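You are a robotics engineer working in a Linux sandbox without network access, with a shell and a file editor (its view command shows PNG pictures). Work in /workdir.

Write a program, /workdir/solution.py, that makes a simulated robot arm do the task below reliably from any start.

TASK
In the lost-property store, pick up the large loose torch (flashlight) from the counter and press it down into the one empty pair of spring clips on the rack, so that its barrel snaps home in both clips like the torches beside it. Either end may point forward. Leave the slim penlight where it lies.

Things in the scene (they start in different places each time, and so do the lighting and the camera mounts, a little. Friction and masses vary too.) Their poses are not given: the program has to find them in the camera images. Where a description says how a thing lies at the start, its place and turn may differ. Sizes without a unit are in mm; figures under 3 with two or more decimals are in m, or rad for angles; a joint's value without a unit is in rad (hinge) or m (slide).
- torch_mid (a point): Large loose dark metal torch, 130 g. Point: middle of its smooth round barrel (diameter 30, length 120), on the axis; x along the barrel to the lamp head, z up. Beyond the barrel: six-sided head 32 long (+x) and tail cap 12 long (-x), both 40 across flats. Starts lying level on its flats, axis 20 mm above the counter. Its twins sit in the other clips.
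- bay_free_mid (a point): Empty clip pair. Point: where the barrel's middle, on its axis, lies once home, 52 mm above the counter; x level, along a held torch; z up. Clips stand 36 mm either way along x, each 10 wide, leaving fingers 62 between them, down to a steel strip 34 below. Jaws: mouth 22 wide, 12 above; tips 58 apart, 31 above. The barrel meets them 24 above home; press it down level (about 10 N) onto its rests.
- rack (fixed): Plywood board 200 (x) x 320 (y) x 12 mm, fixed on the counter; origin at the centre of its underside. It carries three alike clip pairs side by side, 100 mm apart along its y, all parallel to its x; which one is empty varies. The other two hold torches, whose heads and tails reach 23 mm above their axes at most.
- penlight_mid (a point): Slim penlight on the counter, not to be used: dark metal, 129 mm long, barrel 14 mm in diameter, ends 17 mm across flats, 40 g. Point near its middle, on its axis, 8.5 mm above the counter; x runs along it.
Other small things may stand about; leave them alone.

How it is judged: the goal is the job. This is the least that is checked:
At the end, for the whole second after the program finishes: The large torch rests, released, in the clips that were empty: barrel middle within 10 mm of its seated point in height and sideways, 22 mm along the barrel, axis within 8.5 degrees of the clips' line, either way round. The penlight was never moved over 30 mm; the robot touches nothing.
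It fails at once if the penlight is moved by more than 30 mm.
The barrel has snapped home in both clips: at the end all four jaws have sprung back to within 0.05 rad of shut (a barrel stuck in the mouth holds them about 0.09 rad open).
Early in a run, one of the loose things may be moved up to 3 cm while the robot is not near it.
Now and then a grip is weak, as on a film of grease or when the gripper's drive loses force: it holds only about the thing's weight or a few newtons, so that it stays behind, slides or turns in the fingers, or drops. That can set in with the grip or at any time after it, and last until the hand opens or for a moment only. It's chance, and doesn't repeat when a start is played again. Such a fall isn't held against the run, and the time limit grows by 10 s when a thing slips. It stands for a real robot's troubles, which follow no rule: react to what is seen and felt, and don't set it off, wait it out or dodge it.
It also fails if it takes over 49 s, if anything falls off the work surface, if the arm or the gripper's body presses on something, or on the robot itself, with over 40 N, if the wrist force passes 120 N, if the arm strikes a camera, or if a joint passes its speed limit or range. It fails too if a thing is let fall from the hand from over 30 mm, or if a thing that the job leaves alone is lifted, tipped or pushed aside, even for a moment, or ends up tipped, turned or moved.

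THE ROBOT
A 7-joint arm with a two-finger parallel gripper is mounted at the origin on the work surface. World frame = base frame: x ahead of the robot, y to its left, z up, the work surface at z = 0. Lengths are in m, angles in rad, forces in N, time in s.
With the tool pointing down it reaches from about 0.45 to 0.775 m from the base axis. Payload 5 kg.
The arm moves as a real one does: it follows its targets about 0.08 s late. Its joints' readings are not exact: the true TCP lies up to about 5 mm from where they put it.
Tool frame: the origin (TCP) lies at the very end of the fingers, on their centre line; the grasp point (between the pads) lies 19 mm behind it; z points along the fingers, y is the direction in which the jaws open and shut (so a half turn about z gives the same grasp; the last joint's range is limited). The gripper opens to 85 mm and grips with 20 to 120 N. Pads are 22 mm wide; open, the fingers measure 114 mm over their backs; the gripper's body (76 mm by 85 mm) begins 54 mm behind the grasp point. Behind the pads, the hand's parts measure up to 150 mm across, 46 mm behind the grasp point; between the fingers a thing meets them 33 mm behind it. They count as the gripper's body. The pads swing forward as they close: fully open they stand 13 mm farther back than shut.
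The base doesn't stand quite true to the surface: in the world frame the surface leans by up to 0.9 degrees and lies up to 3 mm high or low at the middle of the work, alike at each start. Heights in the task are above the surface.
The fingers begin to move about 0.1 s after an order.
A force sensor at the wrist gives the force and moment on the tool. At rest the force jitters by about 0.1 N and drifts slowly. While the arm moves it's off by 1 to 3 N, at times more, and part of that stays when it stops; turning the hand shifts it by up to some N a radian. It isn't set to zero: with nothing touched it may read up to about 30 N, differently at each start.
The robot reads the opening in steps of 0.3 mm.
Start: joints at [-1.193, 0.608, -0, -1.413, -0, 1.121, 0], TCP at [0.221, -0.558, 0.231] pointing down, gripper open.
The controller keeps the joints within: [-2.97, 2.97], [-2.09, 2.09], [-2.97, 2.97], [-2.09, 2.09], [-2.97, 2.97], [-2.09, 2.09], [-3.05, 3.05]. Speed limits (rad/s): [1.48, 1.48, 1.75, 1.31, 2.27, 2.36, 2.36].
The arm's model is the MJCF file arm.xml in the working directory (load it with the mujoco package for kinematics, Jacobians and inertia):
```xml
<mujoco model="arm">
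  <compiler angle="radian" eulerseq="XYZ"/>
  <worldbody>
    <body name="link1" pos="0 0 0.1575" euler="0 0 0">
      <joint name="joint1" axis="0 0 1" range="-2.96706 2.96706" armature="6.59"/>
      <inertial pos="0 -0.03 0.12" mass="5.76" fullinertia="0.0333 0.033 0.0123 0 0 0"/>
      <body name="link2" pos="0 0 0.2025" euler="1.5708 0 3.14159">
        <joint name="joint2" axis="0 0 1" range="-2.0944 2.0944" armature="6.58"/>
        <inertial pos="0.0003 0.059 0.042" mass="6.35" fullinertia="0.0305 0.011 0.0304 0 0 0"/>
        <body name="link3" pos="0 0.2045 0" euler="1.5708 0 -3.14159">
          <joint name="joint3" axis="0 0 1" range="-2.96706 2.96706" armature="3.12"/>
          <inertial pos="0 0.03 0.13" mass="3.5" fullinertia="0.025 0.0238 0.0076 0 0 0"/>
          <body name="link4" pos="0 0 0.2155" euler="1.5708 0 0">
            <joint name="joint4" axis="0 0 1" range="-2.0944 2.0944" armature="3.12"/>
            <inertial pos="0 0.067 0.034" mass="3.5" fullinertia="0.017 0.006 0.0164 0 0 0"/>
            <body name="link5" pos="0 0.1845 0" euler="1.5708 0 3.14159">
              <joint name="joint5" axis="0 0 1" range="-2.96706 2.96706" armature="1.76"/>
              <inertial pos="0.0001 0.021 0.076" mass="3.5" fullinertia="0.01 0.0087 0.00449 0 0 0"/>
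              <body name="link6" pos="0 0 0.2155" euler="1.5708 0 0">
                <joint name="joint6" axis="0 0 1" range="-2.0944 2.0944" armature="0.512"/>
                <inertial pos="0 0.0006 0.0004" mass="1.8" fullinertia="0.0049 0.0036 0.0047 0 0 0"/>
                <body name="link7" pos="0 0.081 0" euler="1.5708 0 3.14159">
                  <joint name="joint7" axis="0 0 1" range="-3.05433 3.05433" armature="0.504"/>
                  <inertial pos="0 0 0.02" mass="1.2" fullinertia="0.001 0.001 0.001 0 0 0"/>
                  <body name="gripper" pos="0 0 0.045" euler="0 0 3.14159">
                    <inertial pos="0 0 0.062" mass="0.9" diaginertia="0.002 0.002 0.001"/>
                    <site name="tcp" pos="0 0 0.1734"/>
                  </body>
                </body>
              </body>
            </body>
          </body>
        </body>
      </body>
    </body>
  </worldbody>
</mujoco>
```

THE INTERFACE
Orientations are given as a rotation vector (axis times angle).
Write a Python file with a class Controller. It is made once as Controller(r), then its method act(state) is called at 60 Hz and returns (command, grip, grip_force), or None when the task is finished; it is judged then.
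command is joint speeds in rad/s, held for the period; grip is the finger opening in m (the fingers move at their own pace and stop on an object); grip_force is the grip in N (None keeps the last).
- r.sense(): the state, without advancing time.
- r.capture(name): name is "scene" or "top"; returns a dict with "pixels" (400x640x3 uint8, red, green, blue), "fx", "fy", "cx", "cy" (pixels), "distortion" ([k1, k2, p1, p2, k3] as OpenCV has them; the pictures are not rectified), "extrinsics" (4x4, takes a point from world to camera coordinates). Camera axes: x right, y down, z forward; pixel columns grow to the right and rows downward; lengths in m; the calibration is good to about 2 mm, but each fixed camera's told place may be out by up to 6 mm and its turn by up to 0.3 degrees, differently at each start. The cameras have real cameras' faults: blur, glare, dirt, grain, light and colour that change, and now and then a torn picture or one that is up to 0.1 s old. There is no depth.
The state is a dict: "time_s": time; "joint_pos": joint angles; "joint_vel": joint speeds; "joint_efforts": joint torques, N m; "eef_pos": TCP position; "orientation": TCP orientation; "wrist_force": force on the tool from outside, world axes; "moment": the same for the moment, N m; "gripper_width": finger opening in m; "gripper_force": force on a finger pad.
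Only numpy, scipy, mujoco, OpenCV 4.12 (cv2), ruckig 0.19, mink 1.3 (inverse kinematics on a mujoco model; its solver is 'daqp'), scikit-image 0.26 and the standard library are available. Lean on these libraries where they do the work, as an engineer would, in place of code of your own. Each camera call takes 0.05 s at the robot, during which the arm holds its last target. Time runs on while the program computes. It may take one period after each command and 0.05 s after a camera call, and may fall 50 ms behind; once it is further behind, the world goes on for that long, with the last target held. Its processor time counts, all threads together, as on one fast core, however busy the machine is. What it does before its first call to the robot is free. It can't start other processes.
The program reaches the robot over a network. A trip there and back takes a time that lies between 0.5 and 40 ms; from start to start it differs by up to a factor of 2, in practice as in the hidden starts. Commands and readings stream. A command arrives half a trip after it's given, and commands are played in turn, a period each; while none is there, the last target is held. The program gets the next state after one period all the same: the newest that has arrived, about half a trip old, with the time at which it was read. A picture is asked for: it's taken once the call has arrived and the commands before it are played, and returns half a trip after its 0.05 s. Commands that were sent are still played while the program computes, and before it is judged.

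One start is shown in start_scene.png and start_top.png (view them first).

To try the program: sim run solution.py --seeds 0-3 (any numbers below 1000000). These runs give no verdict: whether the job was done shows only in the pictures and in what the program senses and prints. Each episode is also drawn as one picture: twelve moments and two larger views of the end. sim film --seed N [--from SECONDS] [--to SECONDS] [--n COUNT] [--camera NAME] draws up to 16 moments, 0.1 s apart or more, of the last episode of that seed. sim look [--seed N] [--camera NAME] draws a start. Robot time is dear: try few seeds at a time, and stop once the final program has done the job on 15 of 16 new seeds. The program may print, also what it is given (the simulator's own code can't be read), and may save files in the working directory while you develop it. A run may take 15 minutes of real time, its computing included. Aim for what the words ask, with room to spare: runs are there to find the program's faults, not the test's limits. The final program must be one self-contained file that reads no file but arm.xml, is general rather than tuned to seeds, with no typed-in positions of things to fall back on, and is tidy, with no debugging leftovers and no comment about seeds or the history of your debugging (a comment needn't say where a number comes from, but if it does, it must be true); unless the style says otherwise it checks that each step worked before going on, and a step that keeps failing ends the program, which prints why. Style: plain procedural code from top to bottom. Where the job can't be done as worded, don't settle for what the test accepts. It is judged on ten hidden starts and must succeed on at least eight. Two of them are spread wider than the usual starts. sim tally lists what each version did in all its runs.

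View /workdir/start_scene.png

View /workdir/start_top.png

```bash
cd /workdir; ls -la; sim --help; sim run --help; sim look --help; sim film --help; nproc; python -V
```

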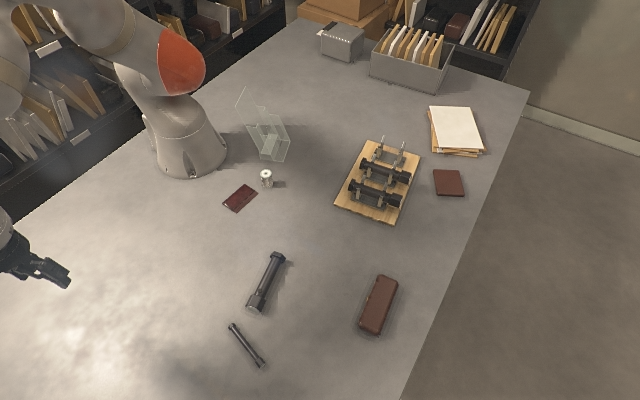

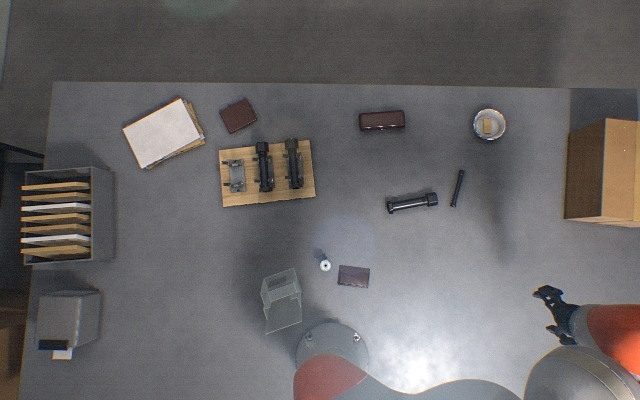

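```text
total 744
drwxr-xr-x  3 agent agent   4096 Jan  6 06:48 .
drwxr-xr-x 23 root  root    4096 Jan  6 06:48 ..
-rw-r--r--  1 agent agent   2247 Jan  1  1970 arm.xml
drwxr-xr-x  2 agent agent   4096 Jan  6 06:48 pics
-rw-r--r--  1 agent agent 319904 Jan  1  1970 start_scene.png
-rw-r--r--  1 agent agent 420362 Jan  1  1970 start_top.png
usage: sim [-h] {run,look,film,tally} ...

positional arguments:
  {run,look,film,tally}

options:
  -h, --help            show this help message and exit
usage: sim run [-h] [--seeds SEEDS] [--film] program

positional arguments:
  program

options:
  -h, --help     show this help message and exit
  --seeds SEEDS
  --film
usage: sim look [-h] [--seed SEED] [--camera CAMERA]

options:
  -h, --help       show this help message and exit
  --seed SEED
  --camera CAMERA
usage: sim film [-h] [--seed SEED] [--from START] [--to STOP] [--n N]
                [--camera CAMERA]

options:
  -h, --help       show this help message and exit
  --seed SEED
  --from START
  --to STOP
  --n N
  --camera CAMERA
4
Python 3.13.15
```

```bash
cd /workdir; mkdir -p data; cat > grab.py <<'E'
import numpy as np, pickle, time, os
class Controller:
    def __init__(s, r):
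        d={'state':r.sense(),'top':[], 'scene':[]}
        for i in range(4):
            for n in ('top','scene'):
                d[n].append(r.capture(n))
        print(r.sense())
        print({k:v for k,v in d['top'][0].items() if k!='pixels'})
        print({k:v for k,v in d['scene'][0].items() if k!='pixels'})
        n=len(os.listdir('data'))
        pickle.dump(d,open('data/g%d.pkl'%time.time_ns(),'wb'))
    def act(s,st): return None
E
time sim run grab.py --seeds 0-1; ls data pics; sim look --seed 2
```

```text
seed 0: ran (1.82 s)
  peaks (forces smoothed over 0.04 s; joint_speed as a share of its limit): {'wrist_N': 0.03, 'joint_speed': 0.0}
  printed:
    {'time_s': 0.5083, 'joint_pos': array([-1.19299898e+00,  6.07798750e-01,  7.69248821e-07, -1.41319733e+00,
            7.39419209e-07,  1.12059778e+00, -3.02809417e-06]), 'joint_vel': array([-0.00025922, -0.00107353, -0.0002407 ,  0.000391  ,  0.0007803 ,
            0.0033405 , -0.00053438]), 'joint_efforts': array([-3.68356688e-02, -5.85008604e+01, -5.94112149e-01,  2.37151678e+01,
           -6.50002784e-01,  3.30559697e-02,  7.16916702e-03]), 'eef_pos': array([ 0.22132121, -0.55767781,  0.23132281]), 'orientation': array([-2.59906350e+00,  1.76478421e+00,  5.93328876e-07]), 'wrist_force': array([  6.93438223,  13.51881368, -22.70141563]), 'moment': array([ 0.44639804, -0.02421992,  0.11653832]), 'gripper_force': 0.0, 'gripper_width': 0.085347}
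    {'fx': 360.09444444444443, 'fy': 359.6388888888889, 'cx': 323.3777777777778, 'cy': 199.73888888888888, 'distortion': array([-0.0562 ,  0.06441,  0.0006 ,  0.00081, -0.02084]), 'extrinsics': array([[-0.00735481, -0.99994586,  0.00736103,  0.02197358],
           [-0.9942619 ,  0.00652699, -0.10677393,  0.52953029],
           [ 0.1067201 , -0.0081041 , -0.99425608,  1.14738297],
           [ 0.        ,  0.        ,  0.        ,  1.        ]])}
    {'fx': 360.09444444444443, 'fy': 359.6388888888889, 'cx': 323.3777777777778, 'cy': 199.73888888888888, 'distortion': array([-0.0562 ,  0.06441,  0.0006 ,  0.00081, -0.02084]), 'extrinsics': array([[ 8.72591960e-01,  4.88449846e-01, -1.38608346e-04,
            -4.63607935e-01],
           [ 3.92593429e-01, -7.01517896e-01, -5.94763013e-01,
            -1.44436271e-01],
           [-2.90609139e-01,  5.18931006e-01, -8.03901075e-01,
             1.25652146e+00],
           [ 0.00000000e+00,  0.00000000e+00,  0.00000000e+00,
             1.00000000e+00]])}
seed 1: ran (1.8 s)
  peaks (forces smoothed over 0.04 s; joint_speed as a share of its limit): {'wrist_N': 0.03, 'joint_speed': 0.0}
  printed:
    {'time_s': 0.4917, 'joint_pos': array([-1.19300061e+00,  6.07799438e-01, -1.42641770e-06, -1.41319909e+00,
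            2.43974455e-06,  1.12059731e+00,  1.19939979e-06]), 'joint_vel': array([-0.00104873, -0.0005269 ,  0.0014813 , -0.00122946,  0.0002307 ,
            0.00084355, -0.00089108]), 'joint_efforts': array([-3.21777252e-02, -5.84972148e+01, -5.88006890e-01,  2.37224673e+01,
           -6.47740287e-01,  4.01036491e-02,  4.55227355e-03]), 'eef_pos': array([ 0.22131929, -0.55767774,  0.23132176]), 'orientation': array([-2.59905499e+00,  1.76479437e+00,  2.91397225e-06]), 'wrist_force': array([  2.0452212 , -12.83627589,  -5.87682259]), 'moment': array([ 0.03707933, -0.00716821,  0.01577265]), 'gripper_force': 0.0, 'gripper_width': 0.085347}
    {'fx': 360.09444444444443, 'fy': 359.6388888888889, 'cx': 323.3777777777778, 'cy': 199.73888888888888, 'distortion': array([-0.0562 ,  0.06441,  0.0006 ,  0.00081, -0.02084]), 'extrinsics': array([[-0.0200716 , -0.99979591,  0.00229635,  0.04345567],
           [-0.99303358,  0.019669  , -0.11617846,  0.52471013],
           [ 0.11610958, -0.00461224, -0.9932257 ,  1.16515784],
           [ 0.        ,  0.        ,  0.        ,  1.        ]])}
    {'fx': 360.09444444444443, 'fy': 359.6388888888889, 'cx': 323.3777777777778, 'cy': 199.73888888888888, 'distortion': array([-0.0562 ,  0.06441,  0.0006 ,  0.00081, -0.02084]), 'extrinsics': array([[ 0.87824901,  0.47816212,  0.00629777, -0.4716187 ],
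           [ 0.37610203, -0.68253996, -0.626647  , -0.1311587 ],
           [-0.29534038,  0.55272071, -0.77927779,  1.23847803],
           [ 0.        ,  0.        ,  0.        ,  1.        ]])}
2 run
data:
g1799218146953850796.pkl
g1799218146956760211.pkl

pics:
picture: /workdir/pics/look_1.png

real	0m9.998s
user	0m0.032s
sys	0m0.018s
```

```bash
cd /workdir; cat > grab.py <<'E'
import numpy as np, pickle, time, os
class Controller:
    def __init__(s, r):
        d={'state':r.sense(),'top':[], 'scene':[]}
        for i in range(3):
            for n in ('top','scene'):
                d[n].append(r.capture(n))
        f='data/g%d.pkl'%time.time_ns()
        pickle.dump(d,open(f,'wb')); print(f)
    def act(s,st): return None
E
sim run grab.py --seeds 2-23 | grep -E "seed|data" | paste - - | awk '{print $2,$NF}' | tr -d : > map.txt; cat map.txt; while read s f; do mv $f data/s$s.pkl; done < map.txt; ls data pics
```

View /workdir/pics/look_1.png

```text
2 data/g1799218165641442675.pkl
3 data/g1799218166829579886.pkl
4 data/g1799218166570522496.pkl
5 data/g1799218166166725737.pkl
6 data/g1799218176664032303.pkl
7 data/g1799218177120627988.pkl
8 data/g1799218176664184338.pkl
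9 data/g1799218178005060004.pkl
10 data/g1799218186800935333.pkl
11 data/g1799218187343276570.pkl
12 data/g1799218186856869593.pkl
13 data/g1799218188712417574.pkl
14 data/g1799218197906722264.pkl
15 data/g1799218197782496835.pkl
16 data/g1799218198234470105.pkl
17 data/g1799218199885301313.pkl
18 data/g1799218207608132374.pkl
19 data/g1799218208319009043.pkl
20 data/g1799218207883717311.pkl
21 data/g1799218209595221611.pkl
22 data/g1799218215876232880.pkl
23 data/g1799218216086165999.pkl
data:
g1799218146953850796.pkl
g1799218146956760211.pkl
s10.pkl
s11.pkl
s12.pkl
s13.pkl
s14.pkl
s15.pkl
s16.pkl
s17.pkl
s18.pkl
s19.pkl
s2.pkl
s20.pkl
s21.pkl
s22.pkl
s23.pkl
s3.pkl
s4.pkl
s5.pkl
s6.pkl
s7.pkl
s8.pkl
s9.pkl

pics:
look_1.png
```

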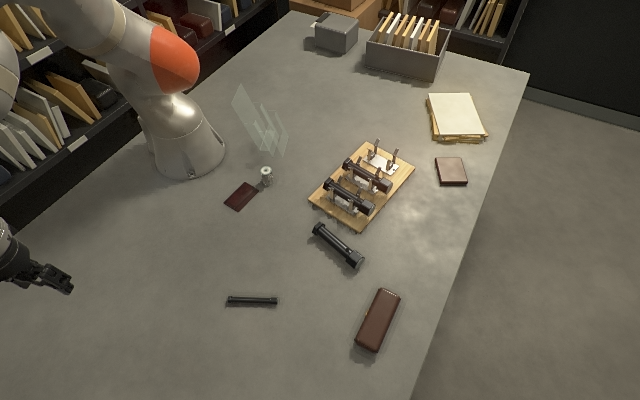

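```bash
cd /workdir; mv data/g*3850796.pkl data/sA.pkl; mv data/g*.pkl data/sB.pkl; python - <<'E'
import pickle,os
for n in 'AB':
    d=pickle.load(open(f'data/s{n}.pkl','rb')); s=0 if abs(d['top'][0]['extrinsics'][0,0]+0.00735481)<1e-6 else 1
    os.rename(f'data/s{n}.pkl',f'data/s{s}.pkl')
E
cat > util.py <<'E'
import numpy as np, cv2, pickle
def load(s): return pickle.load(open(f'data/s{s}.pkl','rb'))
def proj(c,P):
    P=np.asarray(P,float); E=c['extrinsics']; p=P@E[:3,:3].T+E[:3,3]
    x=p[...,0]/p[...,2]; y=p[...,1]/p[...,2]; k1,k2,p1,p2,k3=c['distortion']; r=x*x+y*y
    g=1+r*(k1+r*(k2+r*k3))
    return np.stack([c['fx']*(x*g+2*p1*x*y+p2*(r+2*x*x))+c['cx'],c['fy']*(y*g+p1*(r+2*y*y)+2*p2*x*y)+c['cy']],-1)
def ortho(c,z,x0=.3,x1=.9,y0=-.55,y1=.55,res=.002,img=None):
    X,Y=np.meshgrid(np.arange(x1,x0,-res),np.arange(y1,y0,-res),indexing='ij')
    uv=proj(c,np.stack([X,Y,X*0+z],-1)).astype(np.float32)
    return cv2.remap(c['pixels'] if img is None else img,uv[...,0],uv[...,1],cv2.INTER_CUBIC)
E
python - <<'E'
from util import *
for cam in ('top','scene'):
  for k in range(2):
    ims=[cv2.putText(ortho(load(s)[cam][0],0.01),str(s),(5,20),0,.7,(255,255,0),2) for s in range(12*k,12*k+12)]
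    cv2.imwrite(f'pics/m_{cam}{k}.png',np.vstack([np.hstack(ims[i:i+3]) for i in range(0,12,3)])[...,::-1])
for s in range(4):
  for cam in ('top','scene'):
    E=load(s)[cam][0]['extrinsics']; print(cam,-E[:3,:3].T@E[:3,3])
E
```

View /workdir/pics/m_top0.png

View /workdir/pics/m_top1.png

View /workdir/pics/m_scene0.png

```text
top [0.40420458 0.02781466 1.19717077]
scene [ 0.82640191 -0.52692335  0.92414935]
top [0.38664102 0.03850026 1.21812493]
scene [ 0.82930027 -0.54854331  0.88589837]
top [0.39805595 0.05548398 1.22337429]
scene [ 0.84574918 -0.52084297  0.90993861]
top [0.411083   0.03869097 1.22441071]
scene [ 0.84496941 -0.53627662  0.91129445]
```

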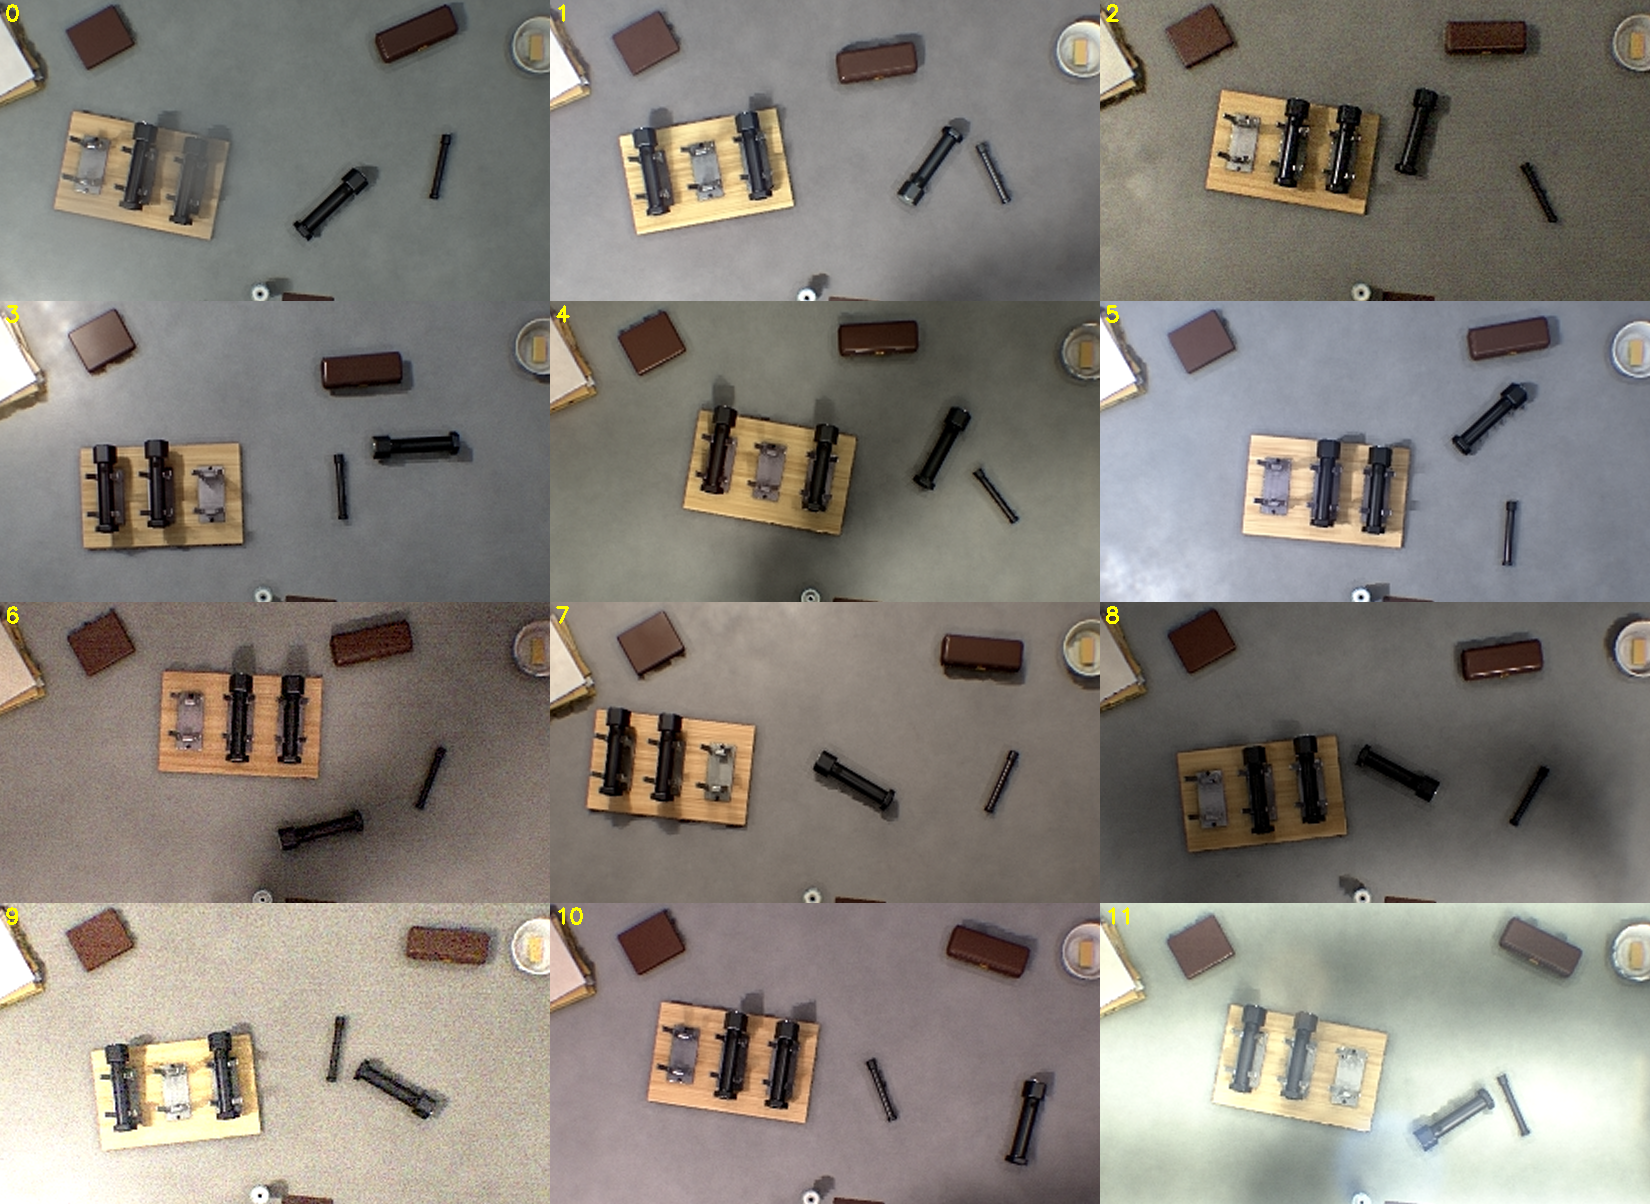

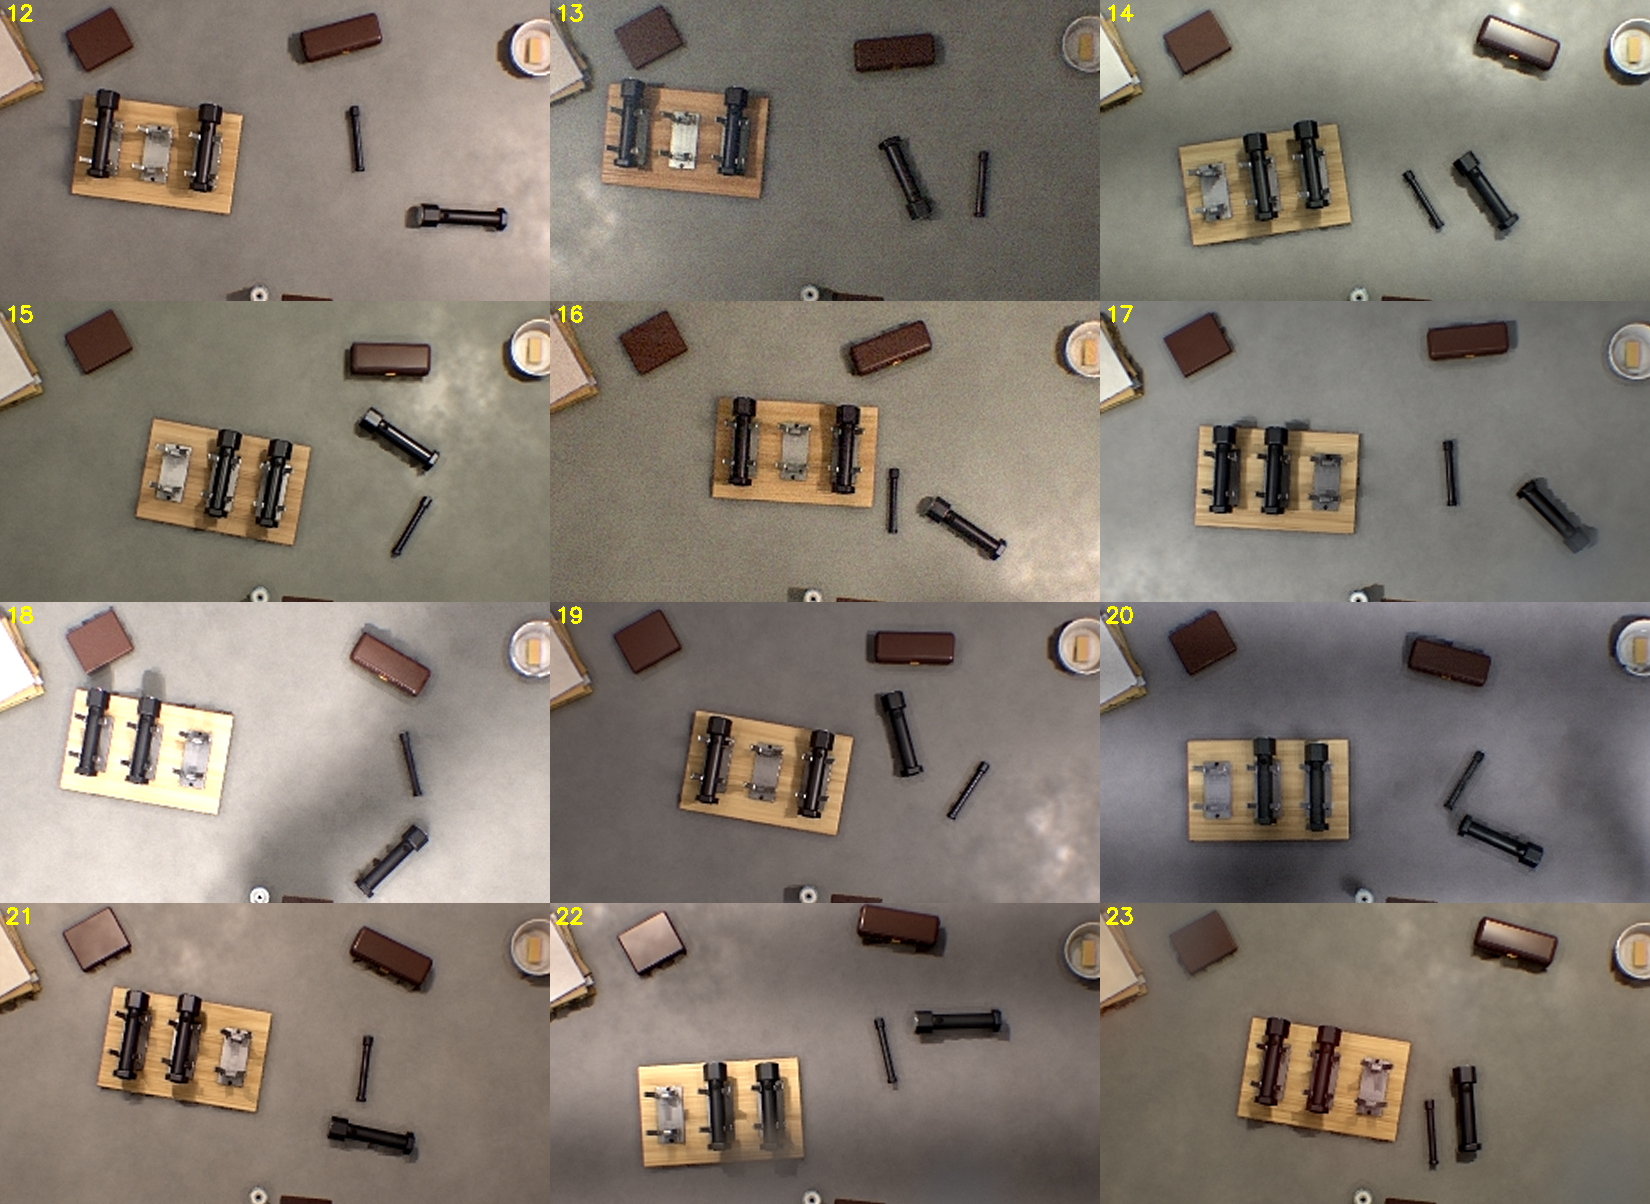

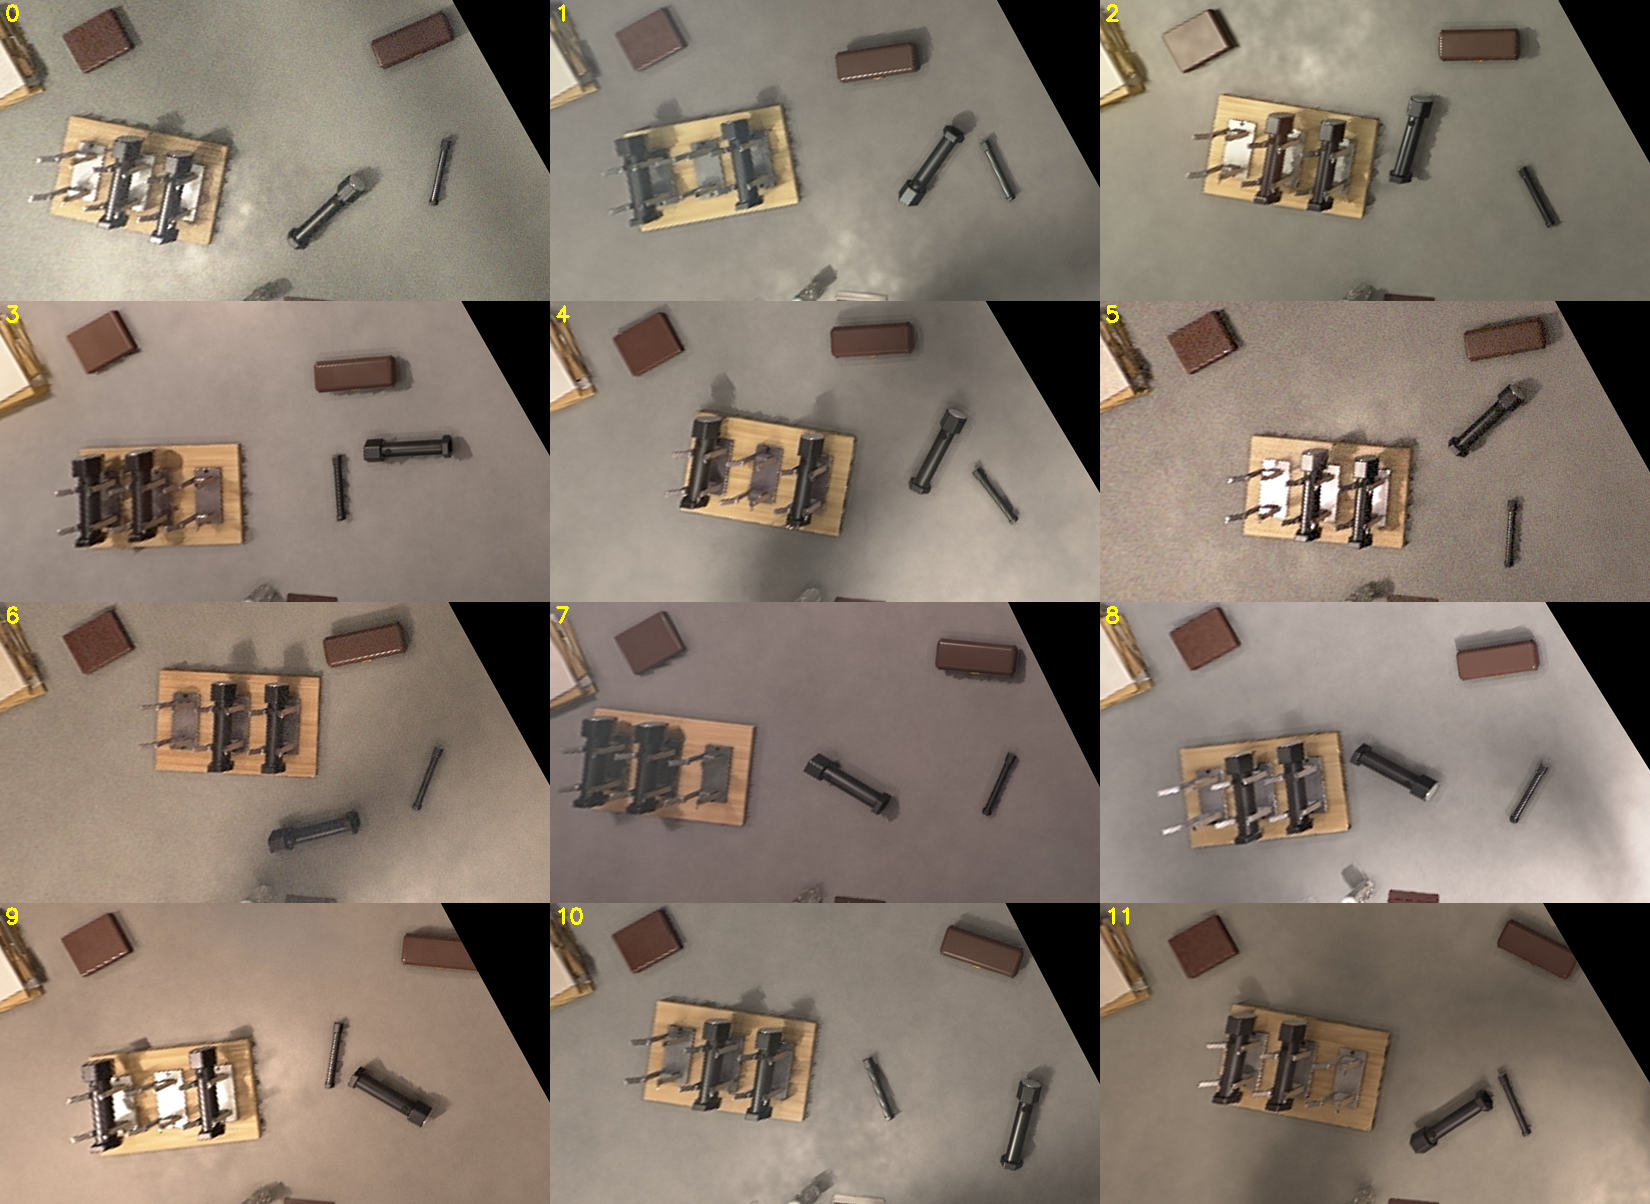

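```bash
cd /workdir; python - <<'E'
from util import *
rows=[]
for s in (3,12,15):
    d=load(s); r=[]
    for cam,box in (('top',(195,120,355,230)),('scene',(300,125,460,235))):
        im=np.mean([c['pixels'] for c in d[cam]],0).astype(np.uint8)
        r.append(cv2.resize(im[box[1]:box[3],box[0]:box[2]],None,fx=5,fy=5,interpolation=cv2.INTER_CUBIC))
    rows.append(np.hstack(r))
cv2.imwrite('pics/z.png',np.vstack(rows)[...,::-1])
for s in range(24):
    d=load(s)
    print(s,[[round(float(np.abs(c['pixels'].astype(float)-d[cam][0]['pixels']).mean()),1) for c in d[cam][1:]] for cam in ('top','scene')],[np.abs(d[cam][0]['extrinsics']-d[cam][2]['extrinsics']).max() for cam in ('top','scene')])
E
```

View /workdir/pics/z.png

```text
0 [[1.1, 1.1, 1.1], [7.7, 8.2, 7.1]] [np.float64(0.0), np.float64(0.0)]
1 [[1.2, 1.2, 1.2], [2.3, 1.6, 1.1]] [np.float64(0.0), np.float64(0.0)]
2 [[7.0, 7.1], [1.8, 1.4]] [np.float64(0.0), np.float64(0.0)]
3 [[2.1, 2.1], [2.0, 1.8]] [np.float64(0.0), np.float64(0.0)]
4 [[4.2, 2.6], [4.3, 2.7]] [np.float64(0.0), np.float64(0.0)]
5 [[1.0, 1.0], [8.4, 8.5]] [np.float64(0.0), np.float64(0.0)]
6 [[8.8, 8.4], [4.3, 4.5]] [np.float64(0.0), np.float64(0.0)]
7 [[1.1, 1.2], [1.0, 1.1]] [np.float64(0.0), np.float64(0.0)]
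8 [[2.5, 4.4], [2.0, 2.0]] [np.float64(0.0), np.float64(0.0)]
9 [[12.5, 12.5], [2.2, 2.3]] [np.float64(0.0), np.float64(0.0)]
10 [[2.3, 2.3], [1.6, 2.1]] [np.float64(0.0), np.float64(0.0)]
11 [[9.5, 18.3], [1.1, 1.3]] [np.float64(0.0), np.float64(0.0)]
12 [[2.2, 2.2], [1.4, 1.3]] [np.float64(0.0), np.float64(0.0)]
13 [[7.0, 7.0], [2.1, 2.0]] [np.float64(0.0), np.float64(0.0)]
14 [[6.4, 11.6], [9.2, 12.2]] [np.float64(0.0), np.float64(0.0)]
15 [[1.8, 1.8], [1.7, 1.6]] [np.float64(0.0), np.float64(0.0)]
16 [[7.1, 7.0], [2.3, 1.3]] [np.float64(0.0), np.float64(0.0)]
17 [[1.9, 2.4], [2.1, 2.3]] [np.float64(0.0), np.float64(0.0)]
18 [[2.4, 2.4], [2.9, 3.3]] [np.float64(0.0), np.float64(0.0)]
19 [[1.1, 1.1], [2.4, 2.3]] [np.float64(0.0), np.float64(0.0)]
20 [[10.2, 19.8], [2.2, 2.4]] [np.float64(0.0), np.float64(0.0)]
21 [[1.4, 1.5], [1.0, 1.0]] [np.float64(0.0), np.float64(0.0)]
22 [[7.0, 8.6], [1.4, 1.0]] [np.float64(0.0), np.float64(0.0)]
23 [[1.1, 1.1], [1.4, 1.5]] [np.float64(0.0), np.float64(0.0)]
```

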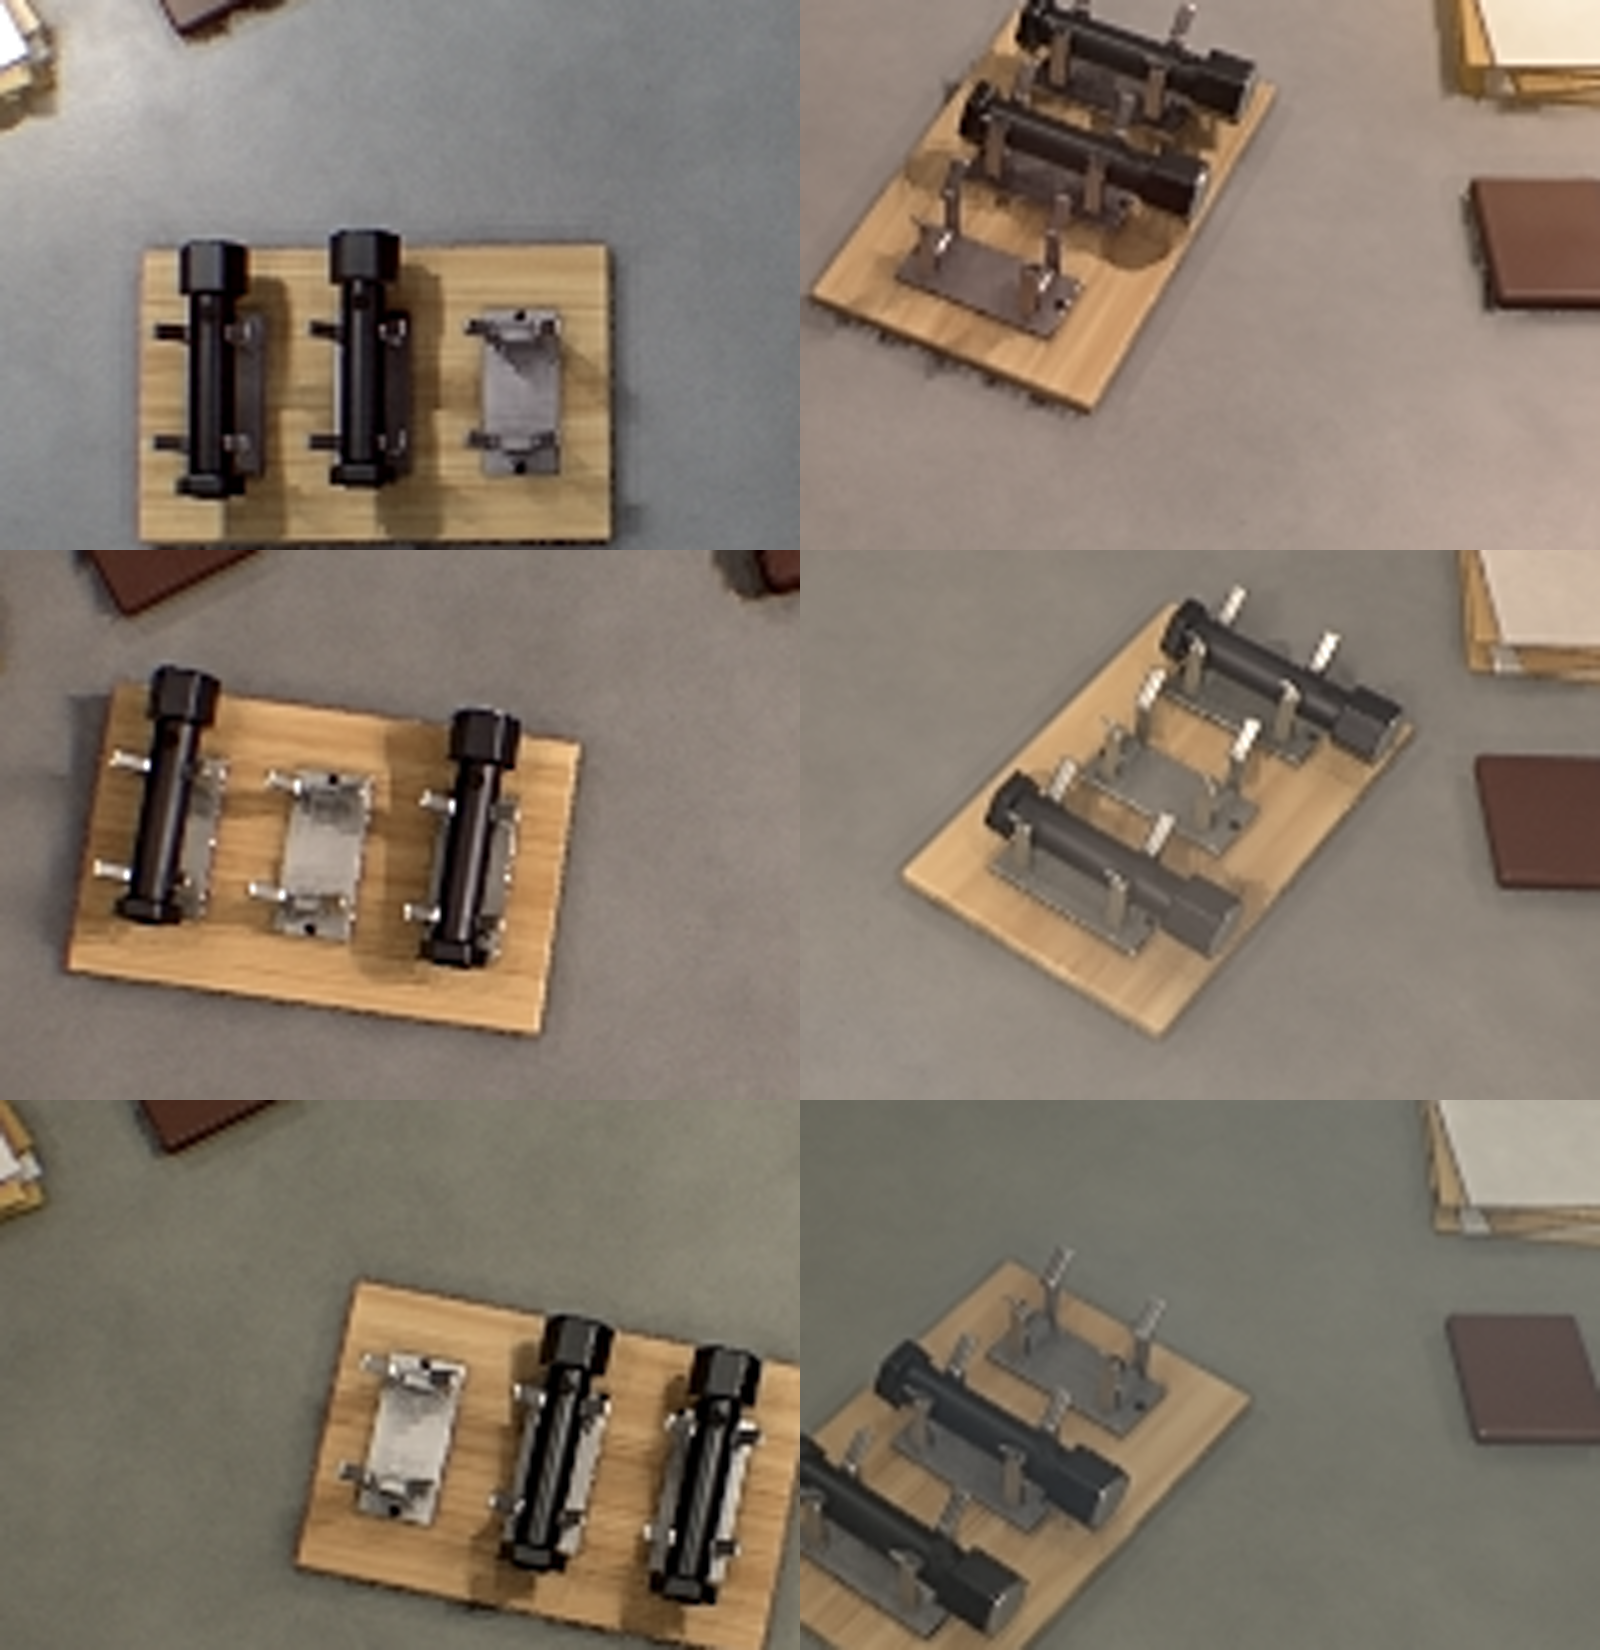

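```bash
cd /workdir; cat > vision.py <<'E'
import cv2
import numpy as np
from scipy.ndimage import map_coordinates
from scipy.optimize import minimize

cv2.setNumThreads(1)
UP = np.array([0.0, 0.0, 1.0])
CAMERAS = ("top", "scene")

# Rod shapes, as sections (from, to, radius) along the axis.
TORCH = ((-0.072, -0.060, 0.022), (-0.060, 0.060, 0.015), (0.060, 0.092, 0.022))
PENLIGHT = ((-0.0645, -0.056, 0.009), (-0.056, 0.046, 0.007), (0.046, 0.0645, 0.009))
TORCH_Z, PENLIGHT_Z, HOME_Z = 0.020, 0.0085, 0.052
BOARD_HALF, BOARD_TOP = np.array([0.100, 0.160]), 0.012
BAY_OFFSETS = (-0.100, 0.0, 0.100)

# Plan-view grid over the part of the counter that the arm can reach.
CELL = 0.004
GRID = np.stack(np.meshgrid(np.arange(0.22, 0.92, CELL), np.arange(-0.62, 0.62, CELL), indexing="ij"), -1)


# ---------------------------------------------------------------- pictures

def heading(yaw, pitch=0.0):
    return np.array([np.cos(yaw) * np.cos(pitch), np.sin(yaw) * np.cos(pitch), np.sin(pitch)])


def wrap(angle, period=2 * np.pi):
    return (angle + period / 2) % period - period / 2


def take_view(robot, name):
    """Median of three frames, which drops a torn one, as log-brightness and yellowness images."""
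    shots = [robot.capture(name) for _ in range(3)]
    frames = [shot["pixels"].astype(np.float32) for shot in shots]
    level = np.median([frame.mean() for frame in frames])
    a, b, c = (frame * np.float32(level / max(frame.mean(), 1.0)) for frame in frames)
    rgb = cv2.GaussianBlur(np.maximum(np.minimum(a, b), np.minimum(np.maximum(a, b), c)), (0, 0), 0.7) + 15
    view = dict(shots[0])
    view["rotation"] = view["extrinsics"][:3, :3]
    view["place"] = -view["rotation"].T @ view["extrinsics"][:3, 3]
    view["light"] = np.log(rgb @ np.float32([0.33, 0.34, 0.33]))
    view["yellow"] = np.log(rgb) @ np.float32([0.3, 0.7, -1.0])
    return view


def project(view, points):
    p = (points - view["place"]) @ view["rotation"].T
    x, y = p[..., 0] / p[..., 2], p[..., 1] / p[..., 2]
    k1, k2, p1, p2, k3 = view["distortion"]
    r2 = np.minimum(x * x + y * y, 1.5)
    radial = 1 + r2 * (k1 + r2 * (k2 + r2 * k3))
    u = view["fx"] * (x * radial + 2 * p1 * x * y + p2 * (r2 + 2 * x * x)) + view["cx"]
    v = view["fy"] * (y * radial + 2 * p2 * x * y + p1 * (r2 + 2 * y * y)) + view["cy"]
    return u, v


def sample(view, channel, points):
    u, v = project(view, points)
    return map_coordinates(view[channel], [v, u], order=1, mode="nearest")


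def plan_view(view, channel, height):
    return sample(view, channel, np.dstack([GRID, np.full(GRID.shape[:2], height)]))


def stencil(yaw, reach):
    """Coordinates along and across a heading for the cells of a square template."""
    n = int(reach / CELL)
    x, y = np.mgrid[-n:n + 1, -n:n + 1] * CELL
    return x * np.cos(yaw) + y * np.sin(yaw), y * np.cos(yaw) - x * np.sin(yaw)


def climb(score, start, steps):
    """Maximise score near start, varying the entries whose step is not zero."""
    start, basis = np.array(start, float), np.diag(steps)[np.nonzero(steps)]
    n = len(basis)
    best = minimize(lambda p: -score(start + p @ basis), np.zeros(n), method="Nelder-Mead",
                    options=dict(initial_simplex=np.vstack([np.zeros(n), np.eye(n)]) - 0.25,
                                 xatol=0.08, fatol=1e-3, maxfev=50 * n))
    return start + best.x @ basis, -best.fun


# ---------------------------------------------------------------- the rack: pose (x, y, yaw)

def rack_points(rack, local):
    axes = np.array([heading(rack[2]), heading(rack[2] + np.pi / 2), UP])
    return np.array([rack[0], rack[1], 0.0]) + np.asarray(local) @ axes


def board_contrast(view, rack):
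    """Mean step in yellowness across the board's outline."""
    run = np.linspace(-0.95, 0.95, 40)
    local, normals = [], []
    for normal in np.array([[1, 0], [-1, 0], [0, 1], [0, -1]]):
        outward = rack_points((0, 0, rack[2]), [*normal, 0])
        side_seen = outward @ (view["place"] - rack_points(rack, [*normal * BOARD_HALF, 0])) > 0
        edge = (normal + np.outer(run, normal[::-1])) * BOARD_HALF
        local.append(np.column_stack([edge, np.full(len(run), 0.0 if side_seen else BOARD_TOP)]))
        normals.append(np.tile(outward, (len(run), 1)))
    points, normals = rack_points(rack, np.vstack(local)), 0.004 * np.vstack(normals)
    inside, outside = sample(view, "yellow", np.array([points - normals, points + normals]))
    return np.mean(np.clip(inside - outside, -0.05, 1.0))


def find_rack(views):
    """The board's pose as each view has it, and the weakest outline contrast."""
    plan = sum(plan_view(view, "yellow", BOARD_TOP) for view in views)
    plan = np.minimum(plan, np.percentile(plan, 96))
    best, guess = -np.inf, None
    for yaw in np.radians(np.arange(-90, 90, 4)):
        along, across = stencil(yaw, 0.22)
        outside = np.maximum(abs(along) - BOARD_HALF[0], abs(across) - BOARD_HALF[1])
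        inner, outer = abs(outside + 0.012) < 0.012, abs(outside - 0.012) < 0.012
        response = cv2.filter2D(plan, -1, np.float32(inner / inner.sum() - outer / outer.sum()))
        if response.max() > best:
            best, guess = response.max(), (*GRID.reshape(-1, 2)[response.argmax()], yaw)
    fits = []
    for view in views:
        pose = guess
        for steps in ((0.006, 0.006, 0.03), (0.002, 0.002, 0.01)):
            pose, contrast = climb(lambda p: board_contrast(view, p), pose, steps)
        fits.append((pose, contrast))
    return np.array([pose for pose, _ in fits]), min(contrast for _, contrast in fits)


# ---------------------------------------------------------------- rods: pose (x, y, z, yaw, pitch)

def rod_outline(view, shape, pose):
    """Points on a rod's silhouette, their outward normals and their stations along the axis."""
    axis, ray = heading(pose[3], pose[4]), pose[:3] - view["place"]
    ray = ray / np.linalg.norm(ray)
    forward = axis - (axis @ ray) * ray
    forward /= np.linalg.norm(forward)
    side = ray[[1, 2, 0]] * forward[[2, 0, 1]] - ray[[2, 0, 1]] * forward[[1, 2, 0]]
    table = outline_table(shape)
    offsets = table[:, :3] @ np.array([axis, side, abs(axis @ ray) * forward])
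    return pose[:3] + offsets, table[:, 3:] @ np.array([side, forward]), table[:, 0]


import functools
@functools.cache
def outline_table(shape):
    """Rows of (station, sideways offset, bulge of an end's rim, sideways normal, forward normal)."""
    rows = []
    for start, end, radius in shape:
        for station in np.arange(start + 0.002, end, 0.004):
            rows += [(station, sign * radius, 0, sign, 0) for sign in (-1, 1)]
    for station, radius, sign in ((shape[0][0], shape[0][2], -1), (shape[-1][1], shape[-1][2], 1)):
        rows += [(station, radius * t, sign * radius * np.sqrt(1 - t * t), 0, sign)
                 for t in np.linspace(-0.7, 0.7, 12)]
    return np.array(rows)


def rod_contrast(views, shape, pose, channel="light", hidden=0.0):
    """How clearly a dark rod shows at a pose, leaving out the stations within hidden of its middle."""
    total = 0.0
    for view in views:
        points, normals, stations = rod_outline(view, shape, pose)
        inside, outside = sample(view, channel, np.array([points - 0.0035 * normals, points + 0.0035 * normals]))
        total += np.mean(np.tanh((outside - inside)[abs(stations) >= hidden] / 0.6))
    return total / len(views)


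def rod_candidates(views, shape, height, allowed, channel="light", count=3):
    """Best matches of a level rod's footprint, by normalised correlation in plan view."""
    plans = [plan_view(view, channel, height) for view in views]
    plans = [plan - plan.mean() for plan in plans]
    middle, half, radius = (shape[0][0] + shape[-1][1]) / 2, (shape[-1][1] - shape[0][0]) / 2, shape[1][2]
    yaws, scores = np.radians(np.arange(0, 180, 6)), []
    for yaw in yaws:
        along, across = stencil(yaw, half + 0.025)
        outside = np.maximum(abs(along) - half, abs(across) - radius - 0.002)
        window = np.float32(outside < 0.016)
        window /= window.sum()
        pattern = np.clip(outside / CELL, -0.5, 0.5)
        pattern -= (pattern * window).sum()
        kernel = np.float32(pattern * window / np.sqrt((pattern ** 2 * window).sum()))
        score = 0
        for plan in plans:
            variance = cv2.filter2D(plan * plan, -1, window) - cv2.filter2D(plan, -1, window) ** 2
            score = score + cv2.filter2D(plan, -1, kernel) / np.sqrt(np.maximum(variance, 0) + 0.005)
        scores.append(score / len(plans))
    best, which = np.where(allowed, np.max(scores, 0), -1), np.argmax(scores, 0)
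    found = []
    for _ in range(count):
        cell = np.unravel_index(best.argmax(), best.shape)
        for yaw in yaws[which[cell]] + np.array([0, np.pi]):
            found.append((np.array([*GRID[cell] - middle * heading(yaw)[:2], height, yaw, 0.0]), best[cell]))
        best[np.linalg.norm(GRID - GRID[cell], axis=-1) < 0.05] = -1
    return found
E
cat > tv.py <<'E'
from util import load
from vision import *
import time,sys
class R:
    def __init__(s,d): s.d=d; s.i={'top':0,'scene':0}
    def capture(s,n): s.i[n]+=1; return s.d[n][(s.i[n]-1)%len(s.d[n])]
np.set_printoptions(precision=1,suppress=True,linewidth=200)
for s in range(24):
    r=R(load(s)); t=time.process_time()
    V=[take_view(r,n) for n in CAMERAS]; t1=time.process_time()
    racks,c=find_rack(V); t2=time.process_time()
    rack=racks.mean(0)
    for v,k in zip(V,racks): v['place']=v['place']+np.r_[rack[:2]-k[:2],0]
    bays=[max(rod_contrast(V,TORCH,np.r_[rack_points(rack,[dx,b,HOME_Z]),rack[2]+f,0]) for dx in np.arange(-.016,.017,.004) for f in (0,np.pi)) for b in BAY_OFFSETS]
    loc=(GRID-rack[:2])@np.array([heading(rack[2])[:2],heading(rack[2]+np.pi/2)[:2]]).T
    allowed=(abs(loc)>BOARD_HALF).any(-1)
    out=[]
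    for p,n in rod_candidates(V,TORCH,TORCH_Z,allowed):
        p,sc=climb(lambda p:rod_contrast(V,TORCH,p),p,(.004,.004,0,.05,0)); out.append((sc,n,p))
    t3=time.process_time()
    best=max(out,key=lambda o:o[0])[2]
    each=[climb(lambda p:rod_contrast([v],TORCH,p),best,(.003,.003,0,.03,0))[0] for v in V]
    print(s,'rack',rack*[1e3,1e3,57.3],'d',(racks[0]-racks[1])*[1e3,1e3,57.3],'c%.2f'%c,'bays',np.array(bays)*100,'| sc',np.array([o[0] for o in out])*100,'ncc',np.array([o[1] for o in out[::2]])*100,(best*[1e3,1e3,1e3,57.3,1])[[0,1,3]],((each[0]-each[1])*[1e3,1e3,1e3,57.3,1])[[0,1,3]])
print(t1-t,t2-t1,t3-t2)
E
OMP_NUM_THREADS=1 python tv.py
```

```text
0 rack [545.8 269.6 -11.5] d [ 8.1 -4.  -0.3] c0.09 bays [33.5 50.2  0.4] | sc [47.7 46.8 56.2 68.9 25.9 25. ] ncc [68.4 66.1 63.5] [ 479.5 -102.2  313.3] [-0.7  5.8  0.7]
1 rack [561.7 233.9  10.4] d [-6.8  6.4  0.4] c0.10 bays [58.  -0.9 55.1] | sc [51.8 57.  27.6 28.  22.3 20.8] ncc [65.8 55.1 54.3] [ 579.2 -218.4  324.4] [-4.5  7.1 -0.1]
2 rack [590.5 164.5  -9.4] d [ 4.6 -7.6  0.4] c0.13 bays [32.3 37.9 -0.6] | sc [46.7 41.5 31.4 27.1 42.3 40. ] ncc [68.1 65.6 64.7] [ 637.2 -101.7  162.5] [-0.7  4.3  0. ]
3 rack [509.3 228.3   2. ] d [-1.9 -4.3 -0.1] c0.12 bays [ 0.4 64.7 73. ] | sc [76.5 67.1 27.8 30.3 33.9 34.4] ncc [76.9 66.1 63.8] [ 609.1 -282.    92.9] [ 4.7 -4.7  0.2]
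4 rack [558.9 112.  -10. ] d [ 3.8 -6.5 -0.6] c0.13 bays [63.3  5.1 67.8] | sc [66.6 75.3 15.  15.1 28.  29.2] ncc [78.  58.8 58.7] [ 593.7 -224.4  332.3] [-3.7  4.1 -0.8]
5 rack [520.2  97.4  -5. ] d [-0.5  2.1 -0.2] c0.12 bays [61.4 60.2 -2.5] | sc [61.4 77.3 22.1 21.9 43.4 41.6] ncc [76.  64.9 63.2] [ 657.6 -220.5  313. ] [-3.2  1.9  0.1]
6 rack [658.2  72.6  -2.9] d [-3.9 -5.7 -0.5] c0.14 bays [70.8 74.   2. ] | sc [62.6 54.1 25.1 27.5 33.2 34.1] ncc [72.7 66.9 62.7] [446.8 -97.1 103.9] [ 2.9 -1.7  0.2]
7 rack [568.7 311.8  -6.2] d [-4.6 -7.8  0.2] c0.09 bays [ 2.1 58.8 58.9] | sc [71.4 63.1 24.5 28.5 37.7 40.2] ncc [70.4 65.5 65.2] [535.6 -62.9  59.5] [5.8 1.1 0.6]
8 rack [521.4 225.9   6.2] d [-7.7  2.3 -0.3] c0.14 bays [72.1 68.3  3.3] | sc [67.5 74.6 27.5 28.7 27.3 27.6] ncc [82.5 68.6 59.5] [565.4 -34.6 242.6] [2.5 2.1 0.5]
9 rack [515.8 197.7   6.7] d [ 4.9 -8.6  0.3] c0.08 bays [35.6 -3.3 35.3] | sc [60.6 69.6 45.3 44.  31.6 28.1] ncc [73.3 63.2 56.2] [ 526.9 -225.8  240.2] [ 4.7  3.3 -0.6]
10 rack [584.8 187.1  -8.3] d [-2.9 -8.   0.1] c0.13 bays [66.9 65.1  4.2] | sc [43.3 42.5 57.3 69.4 30.6 30.2] ncc [70.2 59.4 58.7] [ 451.6 -393.   345.8] [ 0.1  2.6 -0.2]
11 rack [571.7 149.8 -10.7] d [-2.1  3.7  0.1] c0.10 bays [ 3.7 48.9 55.6] | sc [55.8 49.  24.6 26.2 19.7 19.9] ncc [67.1 61.1 59.3] [ 472.4 -164.5  123.1] [ 2.7 -3.5 -0.2]
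12 rack [592.7 234.2  -7.5] d [-5.5  9.5  0.2] c0.09 bays [59.4  2.2 65.1] | sc [68.  57.1 23.7 23.9 30.9 31.7] ncc [71.3 66.5 59.6] [ 467.2 -377.5   86.7] [1.  1.8 0.9]
13 rack [616.8 279.8  -5.5] d [5.4 1.4 0. ] c0.10 bays [56.8 -6.8 54.4] | sc [25.4 21.6 59.5 69.5 32.1 30.5] ncc [67.7 67.7 64.1] [ 549.8 -154.3  204.2] [ 2.7 -0.2 -0.1]
14 rack [529.5 221.9   8.5] d [-2.  -1.5  0.1] c0.11 bays [73.1 71.2  7.5] | sc [77.4 69.3 38.8 37.9 28.9 24.4] ncc [75.8 69.2 61.5] [ 508.7 -224.6   35.7] [4.5 0.5 0. ]
15 rack [538.  104.5 -10.3] d [-4.5  4.8  0.3] c0.11 bays [68.8 68.  -0.2] | sc [54.4 50.5 27.8 27.8 31.  31.1] ncc [64.7 64.5 63.9] [ 617.5 -254.6   56. ] [ 5.4 -4.2  0.3]
16 rack [600.   66.1  -3.7] d [-8.8 -8.2 -0.2] c0.09 bays [65.2  4.8 64.7] | sc [56.9 49.9 26.2 25.2 21.3 18.3] ncc [72.7 59.6 58.6] [ 443.  -283.2   56. ] [ 0.2 -3.2  0.6]
17 rack [548.1 193.8  -2.8] d [-9.2  3.3 -0.1] c0.09 bays [-1.2 57.9 68.5] | sc [61.1 68.2 43.5 41.1 26.  25.9] ncc [70.2 69.6 61.7] [ 480.8 -348.2  224.8] [ 0.1  1.8 -0.1]
18 rack [606.3 255.3  -9.6] d [-3.6 -1.8  0.5] c0.05 bays [ 2.  64.3 63.5] | sc [46.5 56.7 22.4 21.  23.8 22.2] ncc [62.7 61.1 60.4] [ 377.4 -223.2  314.2] [-3.9  7.6 -0.2]
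19 rack [554.3 117.  -10.1] d [ 7.7  4.2 -0.1] c0.12 bays [71.8  2.3 71.3] | sc [24.  23.5 72.1 62.5 31.2 32. ] ncc [65.5 63.9 59. ] [ 619.7 -155.4   15. ] [ 5.9 -0.8 -0.1]
20 rack [527.3 215.    0.4] d [-7.3 -0.9 -0.1] c0.14 bays [66.6 64.9  5.9] | sc [63.7 70.2 24.  26.4 21.3 22.4] ncc [73.9 61.9 61.8] [ 428.3 -235.8  245.8] [ 3.5 -4.5  0.3]
21 rack [602.2 181.7  -9.4] d [ 2.7 -1.5  0.1] c0.07 bays [ 3.8 46.9 48.3] | sc [65.5 52.3 22.4 23.  27.6 28.9] ncc [68.2 61.9 57.9] [ 429.6 -199.4   78.1] [3.9 0.8 0.1]
22 rack [480.8 212.6   4.2] d [-0.1 -1.9  1.6] c0.13 bays [52.9 60.5  2.2] | sc [24.5 24.  59.7 54.1 38.5 41.4] ncc [68.5 65.4 63.4] [ 659.3 -265.4   91.2] [ 4.9 -8.2  0.7]
23 rack [545.5 107.8  -9. ] d [-3.  -4.2 -0.3] c0.13 bays [ 4.2 64.5 67.1] | sc [74.4 65.7 41.9 40.1 24.1 23.4] ncc [78.5 70.5 64. ] [ 476.3 -177.6    4. ] [ 3.6 -2.  -0.4]
0.032345650999999975 0.2908469499999988 0.9892398260000022
```

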